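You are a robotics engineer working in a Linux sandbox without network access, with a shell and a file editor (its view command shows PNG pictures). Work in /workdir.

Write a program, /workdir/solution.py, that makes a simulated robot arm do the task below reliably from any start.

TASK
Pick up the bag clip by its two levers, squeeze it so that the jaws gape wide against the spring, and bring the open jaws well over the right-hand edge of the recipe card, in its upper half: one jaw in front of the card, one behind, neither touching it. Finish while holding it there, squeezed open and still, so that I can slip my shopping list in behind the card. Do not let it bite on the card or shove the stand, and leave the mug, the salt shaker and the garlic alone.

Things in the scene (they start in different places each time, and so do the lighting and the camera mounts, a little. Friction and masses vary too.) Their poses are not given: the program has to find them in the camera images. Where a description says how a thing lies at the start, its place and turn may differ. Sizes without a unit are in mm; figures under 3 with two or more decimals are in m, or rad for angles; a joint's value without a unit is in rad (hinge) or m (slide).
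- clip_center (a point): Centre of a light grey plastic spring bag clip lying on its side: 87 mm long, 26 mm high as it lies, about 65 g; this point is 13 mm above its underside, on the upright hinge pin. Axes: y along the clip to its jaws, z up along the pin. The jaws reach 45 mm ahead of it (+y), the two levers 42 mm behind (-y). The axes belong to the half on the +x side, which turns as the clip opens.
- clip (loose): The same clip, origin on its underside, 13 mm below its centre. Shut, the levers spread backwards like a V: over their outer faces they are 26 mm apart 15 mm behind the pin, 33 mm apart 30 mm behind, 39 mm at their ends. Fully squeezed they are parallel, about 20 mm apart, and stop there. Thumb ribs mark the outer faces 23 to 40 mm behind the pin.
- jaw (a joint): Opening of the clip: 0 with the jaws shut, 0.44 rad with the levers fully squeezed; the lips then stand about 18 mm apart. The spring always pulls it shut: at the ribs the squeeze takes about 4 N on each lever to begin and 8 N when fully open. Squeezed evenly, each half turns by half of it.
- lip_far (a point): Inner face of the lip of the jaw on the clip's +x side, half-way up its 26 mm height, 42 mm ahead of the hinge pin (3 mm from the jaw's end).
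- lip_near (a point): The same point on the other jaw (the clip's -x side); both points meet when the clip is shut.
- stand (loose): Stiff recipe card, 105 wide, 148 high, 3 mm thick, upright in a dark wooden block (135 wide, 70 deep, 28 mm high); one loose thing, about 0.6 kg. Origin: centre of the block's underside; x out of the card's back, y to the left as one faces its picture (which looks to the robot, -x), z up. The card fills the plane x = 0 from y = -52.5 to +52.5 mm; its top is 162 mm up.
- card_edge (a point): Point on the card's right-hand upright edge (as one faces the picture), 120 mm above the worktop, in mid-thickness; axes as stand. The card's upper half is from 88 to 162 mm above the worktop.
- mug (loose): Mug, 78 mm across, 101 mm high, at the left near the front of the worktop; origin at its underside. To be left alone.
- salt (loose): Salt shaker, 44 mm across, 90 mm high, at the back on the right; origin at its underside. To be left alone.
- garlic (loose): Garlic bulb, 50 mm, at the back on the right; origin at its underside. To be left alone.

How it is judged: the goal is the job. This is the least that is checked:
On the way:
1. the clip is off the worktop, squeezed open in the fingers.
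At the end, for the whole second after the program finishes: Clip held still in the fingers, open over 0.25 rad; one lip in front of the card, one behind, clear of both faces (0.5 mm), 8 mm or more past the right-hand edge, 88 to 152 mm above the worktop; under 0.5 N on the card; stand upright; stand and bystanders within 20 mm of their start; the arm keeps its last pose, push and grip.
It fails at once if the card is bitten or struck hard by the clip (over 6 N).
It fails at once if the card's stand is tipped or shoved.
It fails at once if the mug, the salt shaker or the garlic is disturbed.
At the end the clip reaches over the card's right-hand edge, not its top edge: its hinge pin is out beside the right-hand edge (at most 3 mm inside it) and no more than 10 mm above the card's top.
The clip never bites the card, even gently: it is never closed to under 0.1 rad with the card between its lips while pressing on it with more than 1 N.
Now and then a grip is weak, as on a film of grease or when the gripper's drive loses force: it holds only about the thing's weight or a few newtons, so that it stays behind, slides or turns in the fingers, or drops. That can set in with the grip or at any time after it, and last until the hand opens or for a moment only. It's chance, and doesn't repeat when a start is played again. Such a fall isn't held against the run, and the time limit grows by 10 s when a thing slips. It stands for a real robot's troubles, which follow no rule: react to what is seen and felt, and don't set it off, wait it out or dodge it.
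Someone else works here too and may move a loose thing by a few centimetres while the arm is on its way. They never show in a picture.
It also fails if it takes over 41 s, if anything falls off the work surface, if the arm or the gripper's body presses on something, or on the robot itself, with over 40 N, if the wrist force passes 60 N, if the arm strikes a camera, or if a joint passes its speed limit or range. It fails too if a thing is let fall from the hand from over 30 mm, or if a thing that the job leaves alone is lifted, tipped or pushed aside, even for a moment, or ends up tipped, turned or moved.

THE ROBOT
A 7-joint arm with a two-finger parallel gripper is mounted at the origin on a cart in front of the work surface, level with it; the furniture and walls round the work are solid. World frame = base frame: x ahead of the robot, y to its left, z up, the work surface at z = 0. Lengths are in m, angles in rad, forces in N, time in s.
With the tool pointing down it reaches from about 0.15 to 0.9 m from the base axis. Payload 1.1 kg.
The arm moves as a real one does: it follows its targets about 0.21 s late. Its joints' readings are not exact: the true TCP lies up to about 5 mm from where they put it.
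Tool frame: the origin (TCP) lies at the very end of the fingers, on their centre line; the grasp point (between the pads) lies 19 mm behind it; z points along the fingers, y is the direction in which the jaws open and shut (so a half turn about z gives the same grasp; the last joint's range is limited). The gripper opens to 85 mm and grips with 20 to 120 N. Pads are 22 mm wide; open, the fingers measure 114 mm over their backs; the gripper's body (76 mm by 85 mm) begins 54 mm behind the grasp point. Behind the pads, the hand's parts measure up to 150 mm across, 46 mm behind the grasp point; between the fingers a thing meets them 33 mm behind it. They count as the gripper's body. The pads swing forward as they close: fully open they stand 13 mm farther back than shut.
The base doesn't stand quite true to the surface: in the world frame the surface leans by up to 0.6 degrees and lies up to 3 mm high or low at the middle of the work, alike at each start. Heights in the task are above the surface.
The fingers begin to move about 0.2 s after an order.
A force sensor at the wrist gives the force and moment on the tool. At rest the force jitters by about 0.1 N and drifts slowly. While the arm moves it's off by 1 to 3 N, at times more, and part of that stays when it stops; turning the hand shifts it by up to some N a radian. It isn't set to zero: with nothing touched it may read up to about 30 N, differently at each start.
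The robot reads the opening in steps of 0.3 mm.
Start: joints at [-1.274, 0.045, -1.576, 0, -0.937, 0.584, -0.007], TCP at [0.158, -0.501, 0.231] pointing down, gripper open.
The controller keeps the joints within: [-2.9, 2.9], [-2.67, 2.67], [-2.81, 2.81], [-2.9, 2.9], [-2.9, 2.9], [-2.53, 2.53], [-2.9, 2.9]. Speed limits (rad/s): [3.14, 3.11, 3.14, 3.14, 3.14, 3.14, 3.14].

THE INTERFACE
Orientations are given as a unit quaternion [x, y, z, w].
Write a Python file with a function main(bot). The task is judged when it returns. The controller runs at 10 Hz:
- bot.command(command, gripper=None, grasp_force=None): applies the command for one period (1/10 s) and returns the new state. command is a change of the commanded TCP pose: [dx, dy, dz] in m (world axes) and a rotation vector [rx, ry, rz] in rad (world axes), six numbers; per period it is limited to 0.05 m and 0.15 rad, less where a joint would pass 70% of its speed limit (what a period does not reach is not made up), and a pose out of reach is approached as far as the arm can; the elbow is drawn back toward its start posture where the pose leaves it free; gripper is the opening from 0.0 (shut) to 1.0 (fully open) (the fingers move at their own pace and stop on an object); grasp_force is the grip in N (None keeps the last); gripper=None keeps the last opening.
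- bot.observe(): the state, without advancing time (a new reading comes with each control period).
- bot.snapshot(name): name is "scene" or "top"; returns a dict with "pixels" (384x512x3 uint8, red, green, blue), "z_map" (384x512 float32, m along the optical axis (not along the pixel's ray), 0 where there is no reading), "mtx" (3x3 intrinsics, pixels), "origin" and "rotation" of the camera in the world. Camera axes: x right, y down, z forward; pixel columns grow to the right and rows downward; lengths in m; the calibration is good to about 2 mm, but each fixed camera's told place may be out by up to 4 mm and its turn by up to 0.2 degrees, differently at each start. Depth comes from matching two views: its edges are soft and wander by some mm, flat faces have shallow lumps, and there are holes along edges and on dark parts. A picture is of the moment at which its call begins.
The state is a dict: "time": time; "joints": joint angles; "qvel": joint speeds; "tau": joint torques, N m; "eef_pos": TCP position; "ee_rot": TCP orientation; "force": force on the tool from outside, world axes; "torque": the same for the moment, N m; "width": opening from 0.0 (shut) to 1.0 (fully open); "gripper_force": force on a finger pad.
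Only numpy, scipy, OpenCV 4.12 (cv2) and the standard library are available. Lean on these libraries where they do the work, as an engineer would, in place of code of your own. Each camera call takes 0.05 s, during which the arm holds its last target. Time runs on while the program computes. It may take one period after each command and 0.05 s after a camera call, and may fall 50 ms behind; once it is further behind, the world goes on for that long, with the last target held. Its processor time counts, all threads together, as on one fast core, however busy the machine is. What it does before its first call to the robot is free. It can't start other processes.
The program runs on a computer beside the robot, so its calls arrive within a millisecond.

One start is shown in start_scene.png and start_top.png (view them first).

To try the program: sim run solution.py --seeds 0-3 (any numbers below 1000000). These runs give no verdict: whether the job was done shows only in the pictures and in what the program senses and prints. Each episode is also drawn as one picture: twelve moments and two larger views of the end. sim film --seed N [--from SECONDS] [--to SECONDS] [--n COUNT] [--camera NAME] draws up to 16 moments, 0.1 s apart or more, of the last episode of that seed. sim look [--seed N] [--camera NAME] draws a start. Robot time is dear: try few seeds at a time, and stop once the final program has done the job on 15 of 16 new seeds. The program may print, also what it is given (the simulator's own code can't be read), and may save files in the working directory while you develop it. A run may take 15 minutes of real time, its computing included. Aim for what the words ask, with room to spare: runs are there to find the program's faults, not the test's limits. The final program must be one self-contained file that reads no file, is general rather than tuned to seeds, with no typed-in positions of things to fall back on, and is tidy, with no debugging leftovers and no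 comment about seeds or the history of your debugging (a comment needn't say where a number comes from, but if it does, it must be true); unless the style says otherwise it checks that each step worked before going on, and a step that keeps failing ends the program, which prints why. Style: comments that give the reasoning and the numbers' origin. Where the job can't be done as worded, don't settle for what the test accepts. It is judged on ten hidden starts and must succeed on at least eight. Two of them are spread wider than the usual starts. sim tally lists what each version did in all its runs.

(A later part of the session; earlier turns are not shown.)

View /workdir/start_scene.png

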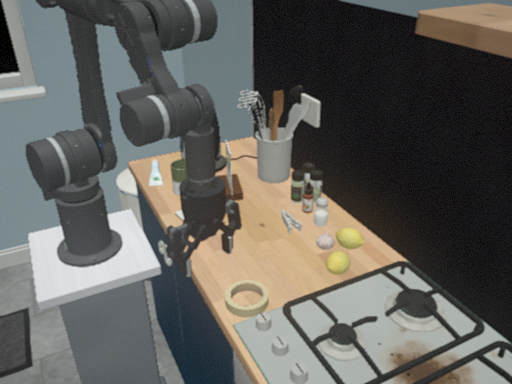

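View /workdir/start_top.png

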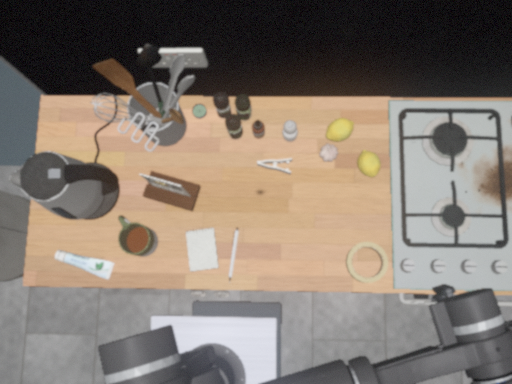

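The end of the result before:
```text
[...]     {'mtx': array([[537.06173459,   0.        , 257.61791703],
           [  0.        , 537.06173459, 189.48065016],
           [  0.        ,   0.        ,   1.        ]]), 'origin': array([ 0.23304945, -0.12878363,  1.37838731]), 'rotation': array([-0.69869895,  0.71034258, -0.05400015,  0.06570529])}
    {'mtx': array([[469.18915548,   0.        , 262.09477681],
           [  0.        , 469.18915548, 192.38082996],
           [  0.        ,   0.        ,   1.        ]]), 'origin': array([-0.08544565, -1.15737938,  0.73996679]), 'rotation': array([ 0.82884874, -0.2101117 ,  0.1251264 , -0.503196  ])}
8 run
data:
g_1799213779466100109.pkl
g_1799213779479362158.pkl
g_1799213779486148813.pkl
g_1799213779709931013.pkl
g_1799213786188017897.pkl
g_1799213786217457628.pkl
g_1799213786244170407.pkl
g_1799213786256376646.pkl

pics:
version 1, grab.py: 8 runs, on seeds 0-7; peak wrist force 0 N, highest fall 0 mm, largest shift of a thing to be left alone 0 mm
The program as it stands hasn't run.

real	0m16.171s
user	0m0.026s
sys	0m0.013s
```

```bash
cd /workdir; cd data; mv g_1799213779709931013.pkl s0.pkl; mv g_1799213779466100109.pkl s1.pkl; mv g_1799213779479362158.pkl s2.pkl; mv g_1799213779486148813.pkl s3.pkl; mv g_1799213786217457628.pkl s4.pkl; mv g_1799213786244170407.pkl s5.pkl; mv g_1799213786256376646.pkl s6.pkl; mv g_1799213786188017897.pkl s7.pkl; cd ..
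cat > v.py <<'E'
import pickle,numpy as np,cv2
D=[pickle.load(open(f'data/s{i}.pkl','rb')) for i in range(8)]
for c in('top','scene'):
    ims=[d[c][0]['pixels'][...,::-1] for d in D]
    cv2.imwrite(f'pics/all_{c}.png',np.vstack([np.hstack(ims[:3]),np.hstack(ims[3:6]),np.hstack(ims[6:]+ims[:1])]))
from scipy.spatial.transform import Rotation as R
def cloud(s):
    z=s['z_map'];K=s['mtx'];v,u=np.mgrid[:384,:512]
    P=np.stack([(u-K[0,2])/K[0,0]*z,(v-K[1,2])/K[1,1]*z,z],-1)
    return P@R.from_quat(s['rotation']).as_matrix().T+s['origin']
o=[]
for c in('top','scene'):
    s=D[0][c][0];P=cloud(s)
    h=cv2.applyColorMap(np.clip((P[...,2]+.01)/.06*255,0,255).astype('u1'),cv2.COLORMAP_TURBO);h[s['z_map']==0]=0
    sl=np.s_[110:260,120:340]
    o.append(np.hstack([cv2.resize(a[sl],None,fx=4,fy=4,interpolation=0) for a in(s['pixels'][...,::-1],h)]))
    z=np.array([x['z_map'] for x in D[0][c]]);ok=(z>0).all(0)
    print(np.median(z.std(0)[sl][ok[sl]]), np.array([x['pixels'] for x in D[0][c]]).std(0).mean())
cv2.imwrite('pics/z.png',np.vstack(o))
E
python3 v.py
```

View /workdir/pics/all_top.png

View /workdir/pics/all_scene.png

View /workdir/pics/z.png

```text
0.0027186947 1.715331060713365
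0.0033625858 2.042025983312666
```

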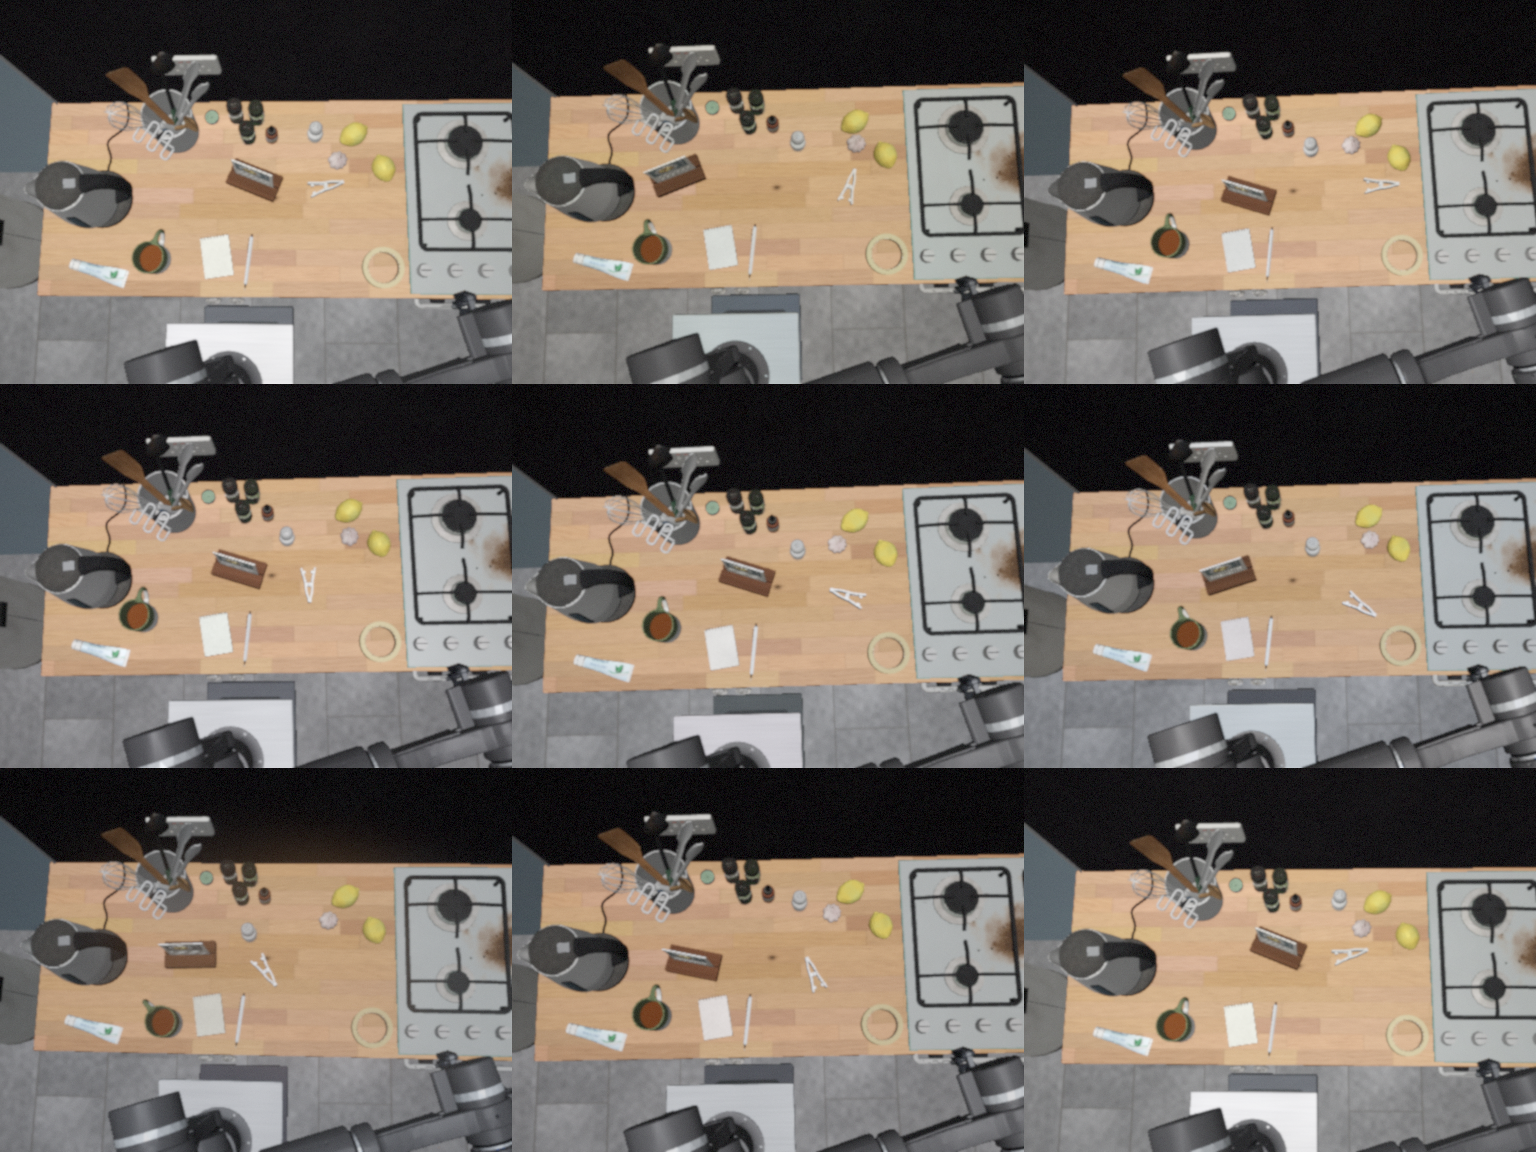

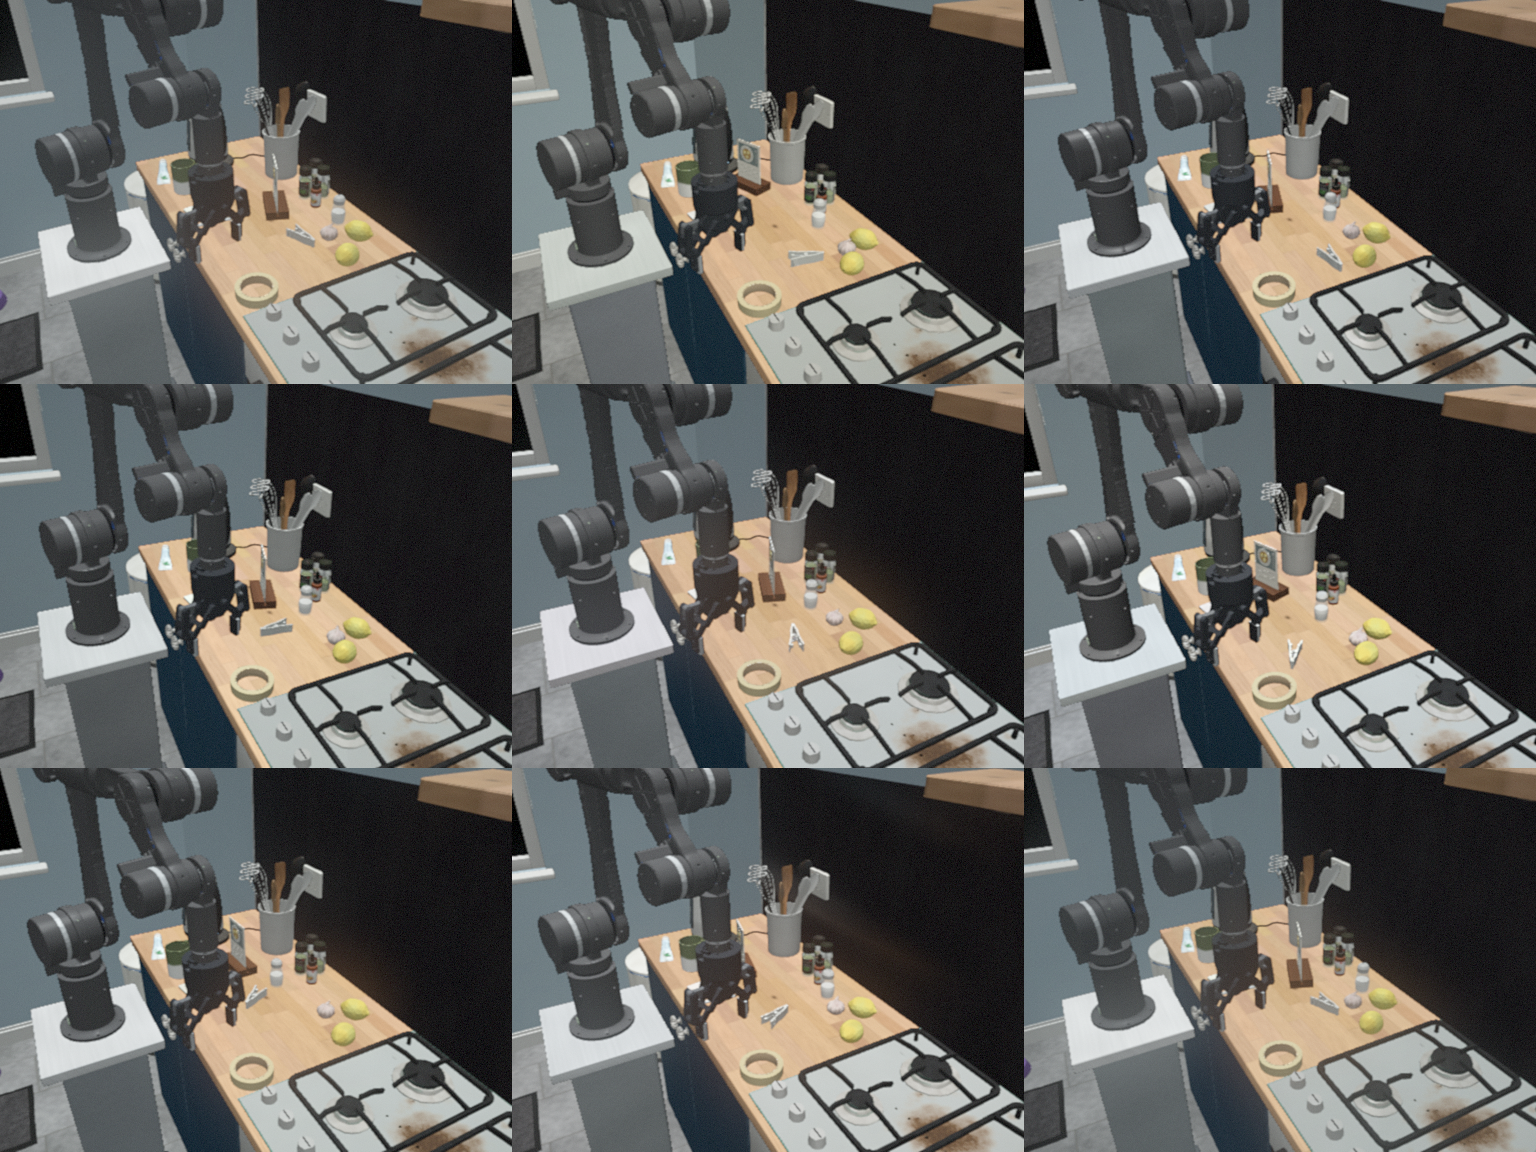

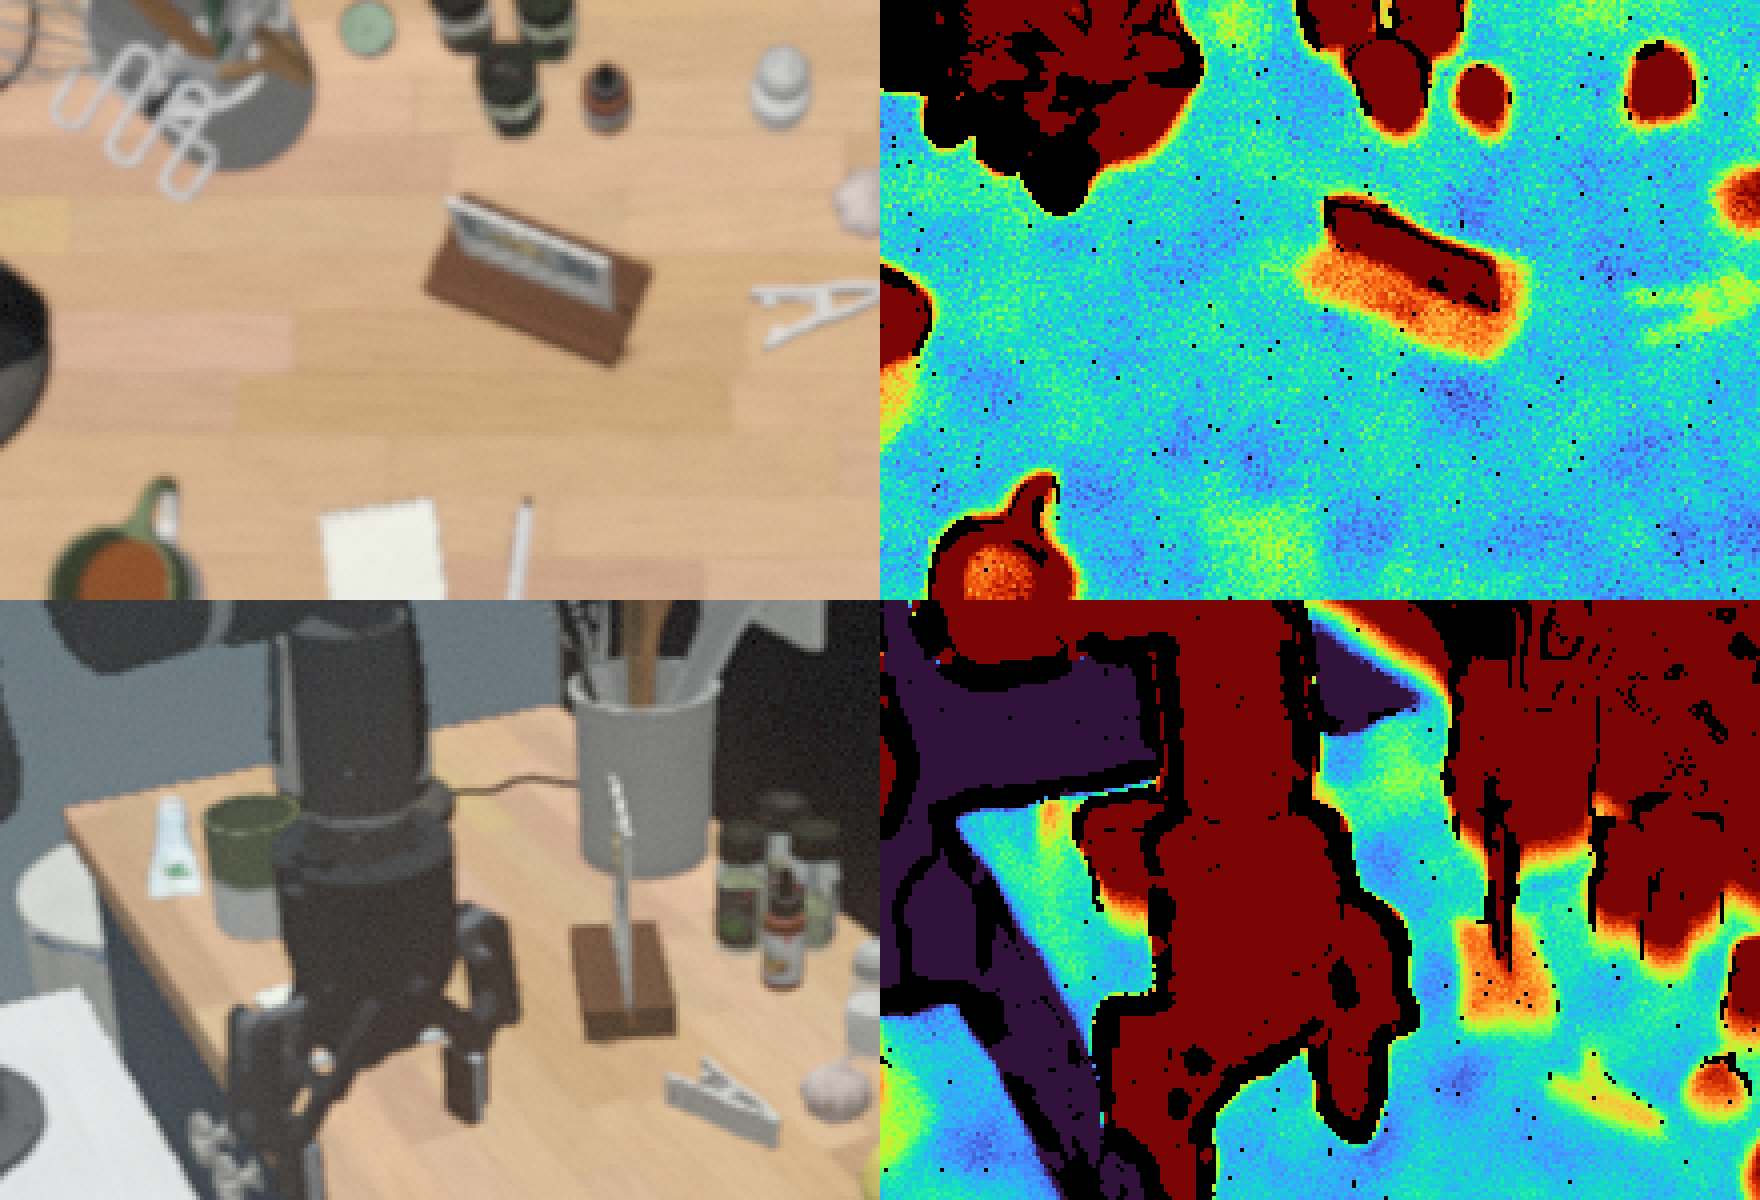

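```bash
cd /workdir; cat > v.py <<'E'
import pickle,numpy as np,cv2
D=[pickle.load(open(f'data/s{i}.pkl','rb')) for i in range(8)]
C=[(326,187),(337,186),(357,185),(309,200),(336,213),(336,221),(264,202),(303,206)]
rows=[[],[],[]]
for d,(u,v) in zip(D,C):
    im=np.mean([s['pixels'] for s in d['top']],0)[v-24:v+24,u-24:u+24]
    rows[0].append(im[...,::-1]);g=(im[...,0]-im[...,2])*2.5;rows[1].append(np.dstack([g]*3));g=(im[...,2]-100)*2;rows[2].append(np.dstack([g]*3))
    print(im[2,2],im.reshape(-1,3)[im[...,2].argmax()])
a=np.vstack([np.hstack(r[:4]) for r in rows[:2]]+[np.hstack(r[4:]) for r in rows[:2]])
cv2.imwrite('pics/z.png',cv2.resize(np.clip(a,0,255).astype('u1'),None,fx=7,fy=7,interpolation=cv2.INTER_CUBIC))
E
python3 v.py; sim look --seed 3; sim look --seed 3 --camera foo; ls pics
```

View /workdir/pics/z.png

```text
[220.25 185.75 149.75] [221.5  219.25 215.25]
[200.5 164.5 120.5] [216.5  213.75 207.  ]
[217.   182.   143.25] [216.75 214.25 209.5 ]
[205.   167.75 125.75] [231. 230. 229.]
[204.  170.5 131.5] [230.  230.5 232. ]
[203.25 171.   135.75] [223.25 224.   227.5 ]
[186.   150.   113.75] [217.5  215.75 216.5 ]
[190.   152.75 116.  ] [222.75 222.   222.5 ]
picture: /workdir/pics/look_1.png
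all_scene.png
all_top.png
look_1.png
z.png
refused: cameras: scene, top
```

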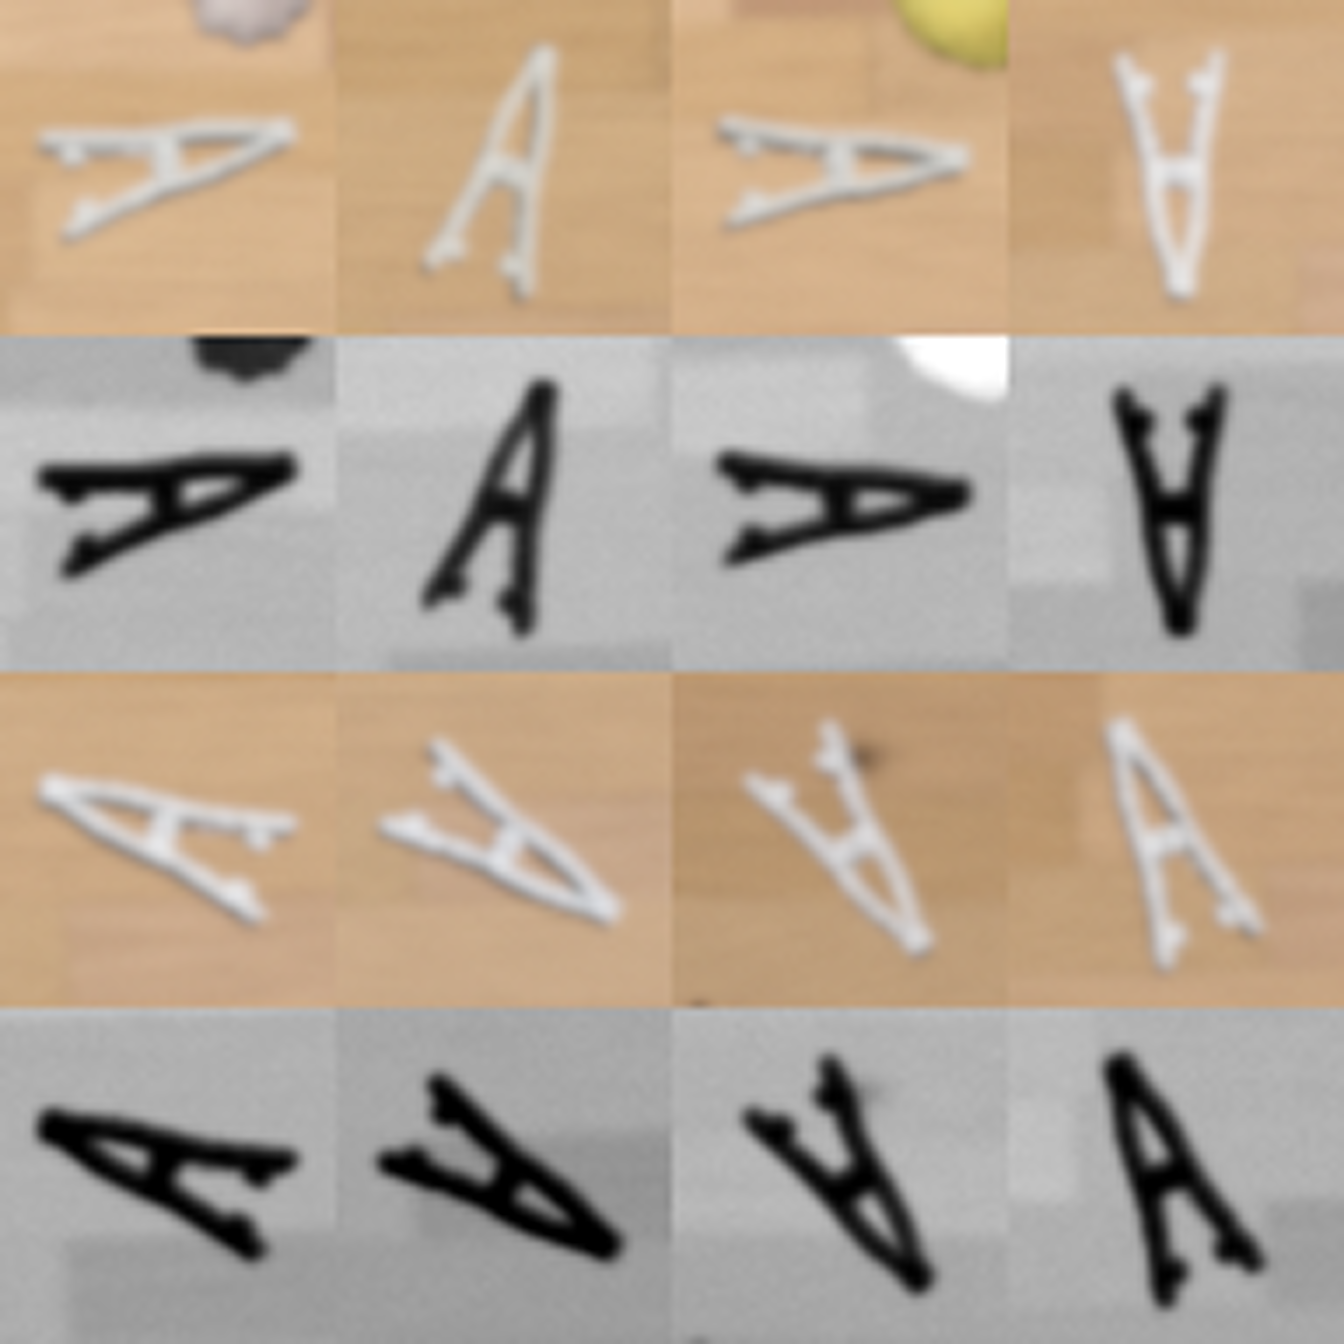

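```bash
cd /workdir; cat > per.py <<'E'
import cv2, numpy as np
from scipy.optimize import least_squares
from scipy.spatial.transform import Rotation
SS=8
def rot2(a): return np.array([[np.cos(a),-np.sin(a)],[np.sin(a),np.cos(a)]])
class View:
    def __init__(s,shots):
        s.rgb=np.mean([x['pixels'] for x in shots],0,dtype=np.float32)
        z=np.array([x['z_map'] for x in shots]);n=(z>0).sum(0);s.depth=z.sum(0)/np.maximum(n,1)
        s.K=shots[0]['mtx'];s.o=shots[0]['origin'];s.R=Rotation.from_quat(shots[0]['rotation']).as_matrix()
    def project(s,P):
        c=(P-s.o)@s.R@s.K.T
        return c[...,:2]/c[...,2:]
    def rays(s,uv):
        uv=np.asarray(uv,float)
        return np.concatenate([uv,np.ones_like(uv[...,:1])],-1)@np.linalg.inv(s.K).T@s.R.T
    def on_plane(s,uv,z):
        r=s.rays(uv);return s.o+r*((z-s.o[2])/r[...,2:])
    def cloud(s):
        v,u=np.mgrid[:384,:512];return s.o+s.rays(np.dstack([u,v]))*s.depth[...,None]
def prism(poly,z0,z1,xy,yaw):
    p=np.asarray(poly)@rot2(yaw).T+xy
    return np.vstack([np.c_[p,np.full(len(p),z)] for z in(z0,z1)])
def cover(view,solids,box,sig=.7):
    u0,v0,u1,v1=box
    m=np.zeros(((v1-v0)*SS,(u1-u0)*SS),'u1')
    for P in solids:
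        q=((view.project(P)-(u0,v0)+.5)*SS-.5)*16
        cv2.fillConvexPoly(m,cv2.convexHull(np.round(q).astype('i4')),255,shift=4)
    m=cv2.resize(m,(u1-u0,v1-v0),interpolation=cv2.INTER_AREA).astype('f4')/255
    return cv2.GaussianBlur(m,(0,0),sig)
# x along the clip, y across
def half(sh):
    t,o0,o1,x1,o2,hb,s0,s1,si,le,oe=sh[:11]
    lev=lambda x:o0+(oe-o0)*x/-le
    return [[(0,o0),(0,o0-t),(-le,oe-t),(-le,oe)],[(0,o0),(0,o0-t),(x1,o1-t),(x1,o1)],[(x1,o1-t),(x1,o1),(45,o2),(45,max(o2-t,0))],
      [(-hb,0),(hb,0),(hb,o0-2),(-hb,o0-2)],[(s0,lev(s0)-1),(s1,lev(s1)-1),(s1-1.5,lev(s1)-si),(s0-1.5,lev(s0)-si)]]
def clip(p,sh,z0,z1):
    return [prism(np.array(q)*(1e-3,s*1e-3),z0,z1,p[:2],p[2]) for s in(1,-1) for q in half(sh)]
def fit(res,p0,steps,**k):
    steps=np.array(steps);f=lambda d:res(p0+d*steps)
    J=lambda d:np.array([(f(d+e)-f(d-e))/2 for e in np.eye(len(d))]).T
    r=least_squares(f,np.zeros(len(p0)),J,xtol=1e-2,max_nfev=20,**k);return p0+r.x*steps,r
E
cat > v.py <<'E'
import pickle,time
from per import *
np.set_printoptions(precision=4,suppress=True)
D=[pickle.load(open(f'data/s{i}.pkl','rb')) for i in range(8)]
C=[(326,187),(337,186),(357,185),(309,200),(336,213),(336,221),(264,202),(303,206)]
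Y=np.radians([-76,-16,-86,180,72,-121,-147,18])
V=[View(d['top']) for d in D]
sh=np.array([3.5,10,8,22,3.5,4,-28,-34,10,42,19.5,.7])
P=[np.r_[v.on_plane(c,.02)[:2],y] for v,c,y in zip(V,C,Y)]
def res(i,p,sh):
    u,v=C[i];b=(u-24,v-24,u+24,v+24);im=V[i].rgb[v-24:v+24,u-24:u+24];f=(im[...,0]-im[...,2]).ravel()
    w=(cover(V[i],clip(P0[i],sh0,0,.026),b,2)>.02).ravel()
    A=np.c_[cover(V[i],clip(p,sh,0,.026),b,sh[-1]).ravel(),np.ones(len(f))][w]
    return A@np.linalg.lstsq(A,f[w],rcond=None)[0]-f[w]
P0=list(P);sh0=sh.copy()
for it in range(4):
    for i in range(8):P[i],r=fit(lambda p:res(i,p,sh),P[i],[5e-4,5e-4,.015])
    sh,r=fit(lambda s:np.concatenate([res(i,P[i],s) for i in range(8)]),sh,[.4]*3+[2]+[.4]*7+[.05]);print(sh,r.fun.std())
print(np.array(P))
for d in D:
  for c in('top','scene'):
    v=View(d[c]);Q=v.cloud().reshape(-1,3);Q=Q[(Q[:,0]>.27)&(Q[:,0]<.68)&(abs(Q[:,1]+.05)<.4)&(abs(Q[:,2])<.02)]
    for k in range(4):
        A=np.c_[Q[:,:2]-(.47,-.15),np.ones(len(Q))];c_=np.linalg.lstsq(A,Q[:,2],rcond=None)[0];e=A@c_-Q[:,2];Q=Q[abs(e)<2*e.std()]
    print(c,c_*1000,end='   ')
  print()
E
python3 v.py
```

```text
[  4.8571  10.2802  11.0195  11.1617   3.7995   3.9553 -28.6674 -34.3141
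   9.6572  42.4725  19.8833   0.9069] 4.51744223756123
[  4.8613  10.1877  11.186    9.7765   3.7395   4.0303 -28.9562 -34.6471
   9.6351  42.8524  19.9155   0.9052] 4.391743362142745
[  4.8613  10.1877  11.186    9.7765   3.7395   4.0303 -28.9562 -34.6471
   9.6351  42.8524  19.9155   0.9052] 4.337985283604043
[  4.8613  10.1877  11.186    9.7765   3.7395   4.0303 -28.9562 -34.6471
   9.6351  42.8524  19.9155   0.9052] 4.337554038740638
[[ 0.5032 -0.2461 -1.3421]
 [ 0.4642 -0.2955 -0.3214]
 [ 0.4804 -0.3431 -1.5471]
 [ 0.4429 -0.2132  3.1661]
 [ 0.436  -0.2875  1.1727]
 [ 0.3963 -0.2879 -2.1684]
 [ 0.4345 -0.1125 -2.5263]
 [ 0.4226 -0.2184  0.3754]]
top [8.1533 0.7599 7.1774]   scene [10.5476  2.0715  6.8545]   
top [ 4.0084  2.3365 -2.9256]   scene [9.1375 2.1199 4.7795]   
top [11.3357  0.0927 -2.6731]   scene [12.3383  4.8672  0.5777]   
top [ 9.013  -4.0737  3.6985]   scene [ 9.5226 -1.4643  3.2637]   
top [7.4516 0.9593 2.0759]   scene [ 5.6324 -2.5004 -1.2076]   
top [ 9.295  -0.9925  2.0208]   scene [ 4.9056 -1.2993  2.1838]   
top [12.6952 -3.1509  5.5999]   scene [11.399   4.7445  9.2676]   
top [ 8.5872 -0.859   6.6826]   scene [ 9.1071 -1.4827 -1.3259]
```

```bash
cd /workdir; cat > v.py <<'E'
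import pickle,numpy as np,cv2
D=[pickle.load(open(f'data/s{i}.pkl','rb')) for i in range(8)]
C=[(254,180),(164,175),(224,195),(239,184),(235,192),(204,190),(188,185),(180,193)]
rows=[[],[],[]]
for d,(u,v) in zip(D,C):
    im=np.mean([s['pixels'] for s in d['top']],0)[v-26:v+26,u-38:u+38]
    rows[0].append(im[...,::-1]);g=(im[...,2]-.62*im[...,0])*2+60;rows[1].append(np.dstack([g]*3))
    print(im[2,2],im[33,40])
a=np.vstack([np.hstack(r[:4]) for r in rows[:2]]+[np.hstack(r[4:]) for r in rows[:2]])
cv2.imwrite('pics/z.png',cv2.resize(np.clip(a,0,255).astype('u1'),None,fx=6,fy=6,interpolation=cv2.INTER_CUBIC))
E
python3 v.py
```

View /workdir/pics/z.png

```text
[204.75 167.5  137.5 ] [109.   74.5  54. ]
[194.75 160.75 127.5 ] [95.   66.75 47.25]
[212.5  175.   138.25] [111.75  76.75  56.75]
[206.75 174.75 141.75] [126.75  88.25  66.5 ]
[202.5  171.   137.75] [109.75  75.25  57.  ]
[197.5  167.5  135.25] [103.75  72.75  54.75]
[191.25 160.25 128.75] [112.75  82.    64.25]
[196.   158.5  125.25] [113.75  75.    54.  ]
```

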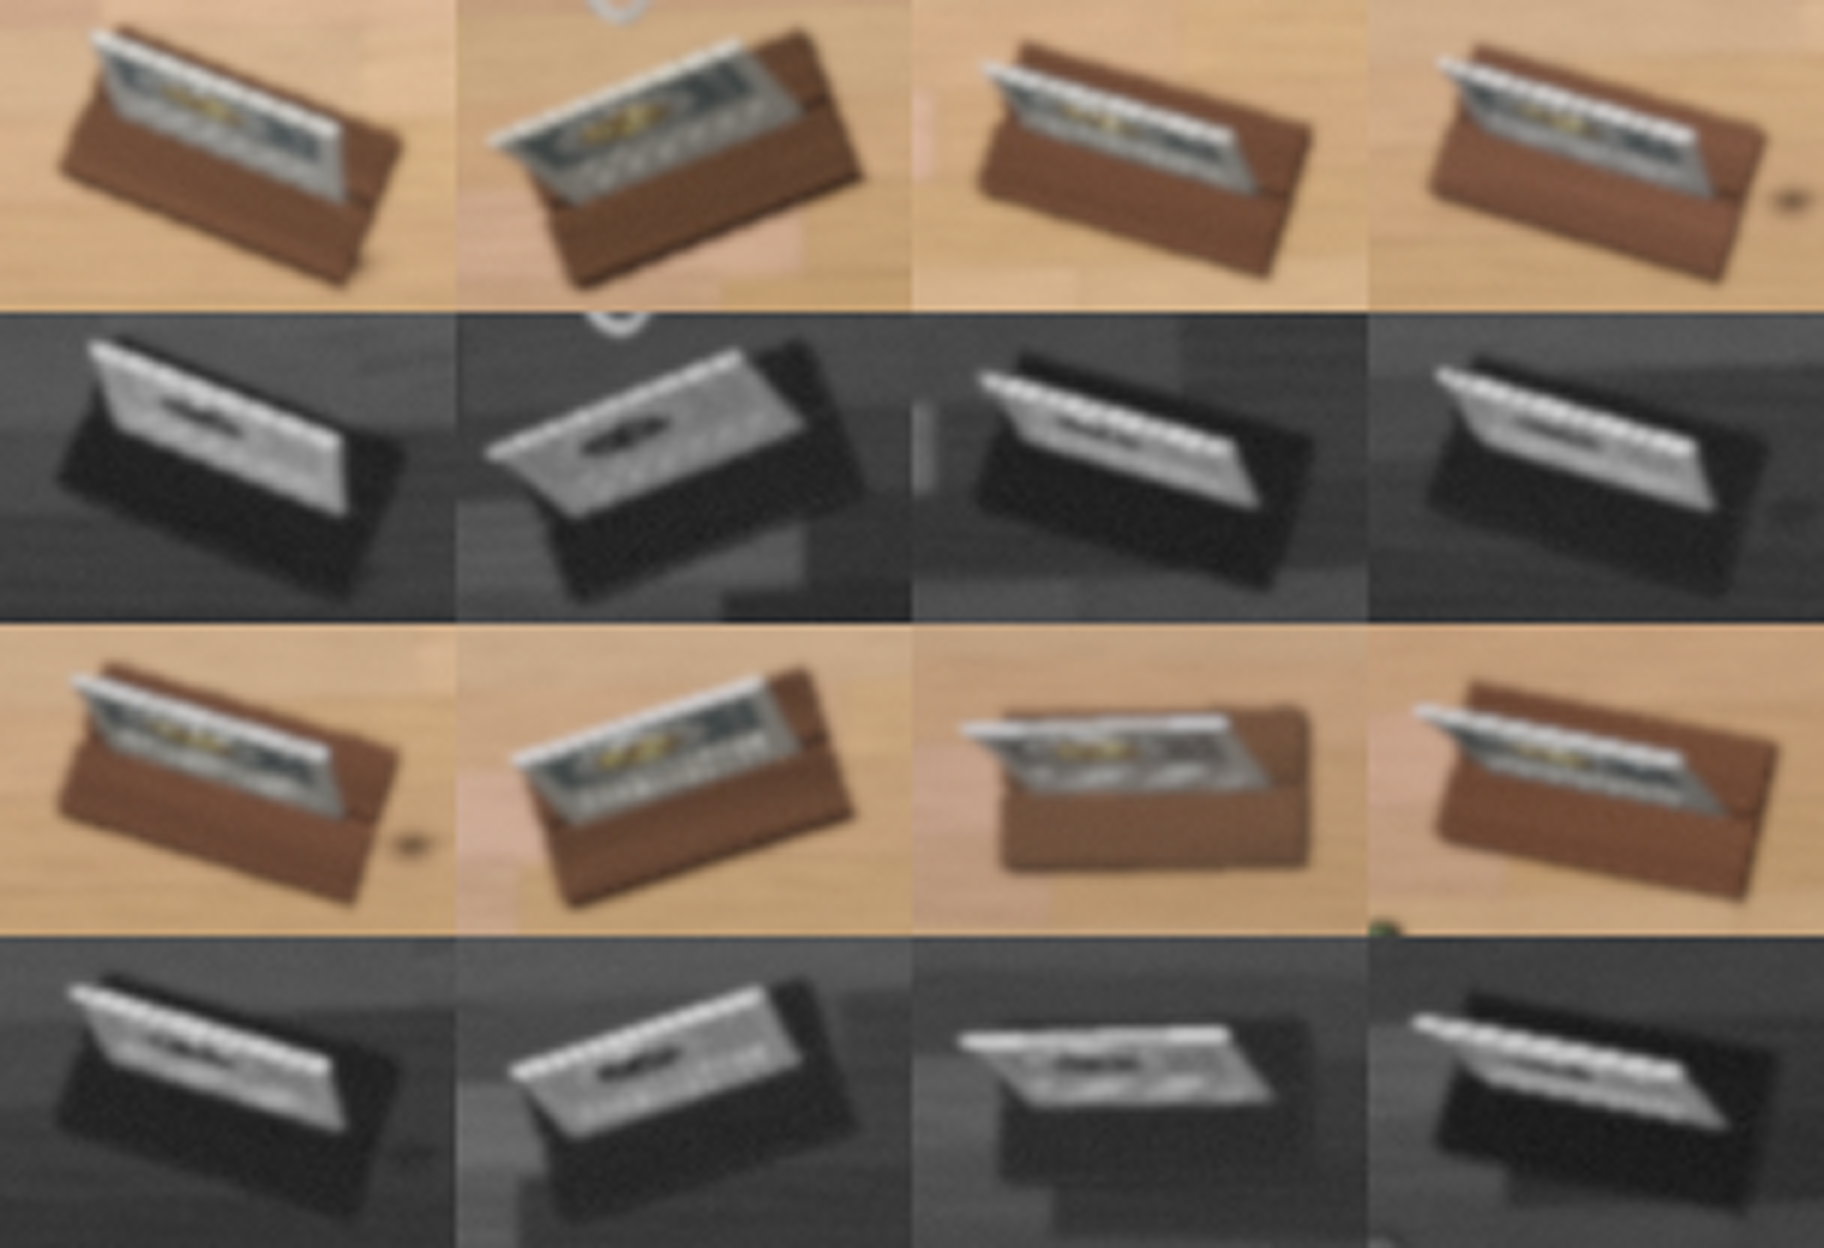

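```bash
cd /workdir; cp per.py exp.py; cat >> exp.py <<'E'
import pickle,time
SH=[4.6,10.2,11,10,3.7,4,-29,-34.5,9.6,42.5,19.8]
def rect(a,b):return [(-a,-b),(a,-b),(a,b),(-a,b)]
def boxof(v,solids,m=5):
    q=v.project(np.vstack(solids));return (*(np.floor(q.min(0)).astype(int)-m),*(np.ceil(q.max(0)).astype(int)+m))
def stand_layers(p,z):return [[prism(rect(.035,.0675),z,z+.028,p[:2],p[2])],[prism(rect(.0015,.0525),z+.028,z+.162,p[:2],p[2])],[prism(rect(.0015,.0525),z+.162,z+.162,p[:2],p[2])]]
def lfit(v,model,p,steps,feat):
    b=boxof(v,sum(model(p),[]));f=feat[b[1]:b[3],b[0]:b[2]];w=(cover(v,sum(model(p),[]),b,2)>.02);f=f[w]
    def res(p):
        A=np.stack([cover(v,l,b,.9)[w] for l in model(p)]+[np.ones(len(f))],1)
        return (A@np.linalg.lstsq(A,f,rcond=None)[0]-f).ravel()
    p,r=fit(res,p,steps);return p,1-r.fun.var()/f.var(0).mean()
def find(v):
    h=v.cloud()[...,2];R,G,B=cv2.split(v.rgb)
    m=((R<150)&(R-B>30)&(R-G>18)&(h>.012)&(h<.05)).astype('u1');m=cv2.morphologyEx(m,cv2.MORPH_CLOSE,np.ones((5,5)))
    n,L,st,_=cv2.connectedComponentsWithStats(m);k=1+st[1:,4].argmax()
    q=v.on_plane(np.argwhere(L==k)[:,::-1],.028)[:,:2];c,s,a=cv2.minAreaRect(q.astype('f4'));a=(np.radians(a)+np.pi/4)%(np.pi/2)-np.pi/4
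    p=np.r_[c,a]
    def mod(p):
        a,b,c=stand_layers(p,.003);return [a+b,b,c]
    for _ in range(2):p,sc=lfit(v,mod,p,[5e-4,5e-4,.01],v.rgb)
    g=np.clip(1-(R-B)/60,0,1)*(B>100)
    X,Y=np.meshgrid(np.arange(.3,.6,.0025),np.arange(-.45,.05,.0025));uv=v.project(np.dstack([X,Y,X*0+.018])).astype('f4')
    o=cv2.remap(g.astype('f4'),uv,None,1);best=(0,)
    for a in np.arange(36)*np.pi/18:
        t=np.zeros((43,43),'f4')
        for P in clip([0,0,a],SH,0,0):cv2.fillConvexPoly(t,cv2.convexHull(((P[:,:2]/.0025+21)*16).astype('i4')),1,shift=4)
        _,s,_,l=cv2.minMaxLoc(cv2.matchTemplate(o,cv2.GaussianBlur(t,(0,0),1),cv2.TM_CCOEFF_NORMED))
        if s>best[0]:best=(s,X[l[1]+21,l[0]+21],Y[l[1]+21,l[0]+21],a)
    c,cs=lfit(v,lambda p:[clip(p,SH,.003,.029)],np.array(best[1:]),[5e-4,5e-4,.015],(R-B)[...,None])
    print('stand',p,sc,'clip',best[0],c,cs);return p,c
def wrap(a):return (a+np.pi)%(2*np.pi)-np.pi
def main(bot):
    np.set_printoptions(precision=4,suppress=True,linewidth=200)
    log=[];shots={}
    def snap(n):shots[n]=dict(top=[bot.snapshot('top') for _ in range(2)],scene=[bot.snapshot('scene') for _ in range(2)],s=bot.observe())
    snap('start');st,c=find(View(shots['start']['top']))
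    s=bot.observe();R0=Rotation.from_quat(s['ee_rot']);x=R0.as_matrix()[:,0];cur=np.r_[s['eef_pos'],np.arctan2(x[1],x[0]),0]
    RR=lambda p:Rotation.from_euler('ZYX',[p[3],p[4],np.pi])
    def go(t,n,hold=4,**k):
        nonlocal cur
        a=cur.copy()
        for i in range(1,n+1+hold):
            u=min(i/n,1);p=a+(np.array(t)-a)*(3*u*u-2*u**3)
            s=bot.command(np.r_[p[:3]-cur[:3],(RR(p)*RR(cur).inv()).as_rotvec()],**k);cur=p;log.append((p,s))
    g=c[:2]-.031*np.array([np.cos(c[2]),np.sin(c[2])]);b=np.arctan2(g[1],g[0])
    fl=min((0,np.pi),key=lambda f:abs(wrap(c[2]+f-b))+abs(b+wrap(c[2]+f-b)-wrap(st[2]+np.pi/2+f)))
    y=b+wrap(c[2]+fl-b);y2=wrap(st[2]+np.pi/2+fl)
    go([*g,.13,y,0],22,gripper=.72,grasp_force=40);snap('hover')
    go([*g,.04,y,0],8);snap('low');go([*g,.011,y,0],6);snap('down')
    go(cur,14,gripper=0);snap('grip');go([*g,.115,y,0],10);snap('lift')
    d=np.array([-np.sin(st[2]),np.cos(st[2])]);e=st[:2]-d*.0525
    go([*(e-d*.125),.115,y2,0],25);snap('far');go([*(e-d*.095),.11,y2,0],6);snap('pre')
    go([*(e-d*.095),.10,y2,-.4*np.cos(fl)],8);snap('tilt')
    go([*(e-d*.095),.11,y2,0],8)
    pickle.dump((log,shots,st,c),open('data/e_%d.pkl'%(c[0]*1e3),'wb'))
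if __name__=='__main__':
    for i in range(8):
        t=time.time();find(View(pickle.load(open(f'data/s{i}.pkl','rb'))['top']));print(time.time()-t)
E
python3 exp.py
```

```text
stand [ 0.51776853 -0.0618117  -0.38865516] 0.9385663683089351 clip 1.0 [ 0.47869562 -0.3651759  -0.09978381] 0.09057526311728614
0.21316313743591309
stand [0.50284496 0.14999936 0.35514609] 0.9286093292168509 clip 1.0 [ 0.48404181 -0.06149514 -0.12296864] 0.16879230111773613
0.15342116355895996
stand [ 0.46248082  0.00506964 -0.32386124] 0.9564715897683964 clip 1.0 [ 0.40209157 -0.1778773   0.09043021] 0.1915420172439729
0.13379573822021484
stand [ 0.48581311 -0.03190439 -0.31562536] 0.9432023661452003 clip 1.0 [ 0.43305337 -0.13510618 -0.06619054] 0.303890499936071
0.12646150588989258
stand [ 0.49430218 -0.03240166 -0.33870961] 0.9280121195479386 clip 1.0 [ 0.53173423 -0.39219442  0.28969745] 0.3925094846715729
0.12591218948364258
stand [0.4850285  0.05606725 0.29729825] 0.9181725526487081 clip 1.0 [ 0.50829757 -0.34085576  0.16617212] 0.2955474591698132
0.10981893539428711
stand [0.47310364 0.08702348 0.04010997] 0.9257931087097316 clip 1.0 [ 0.53763353 -0.38720276  0.1915425 ] 0.5577695082913124
0.13060975074768066
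stand [ 0.45534089  0.08763526 -0.21517458] 0.9417976693303124 clip 1.0 [ 0.37386145 -0.3947046   0.33191575] 0.16848494653624202
0.12935972213745117
```

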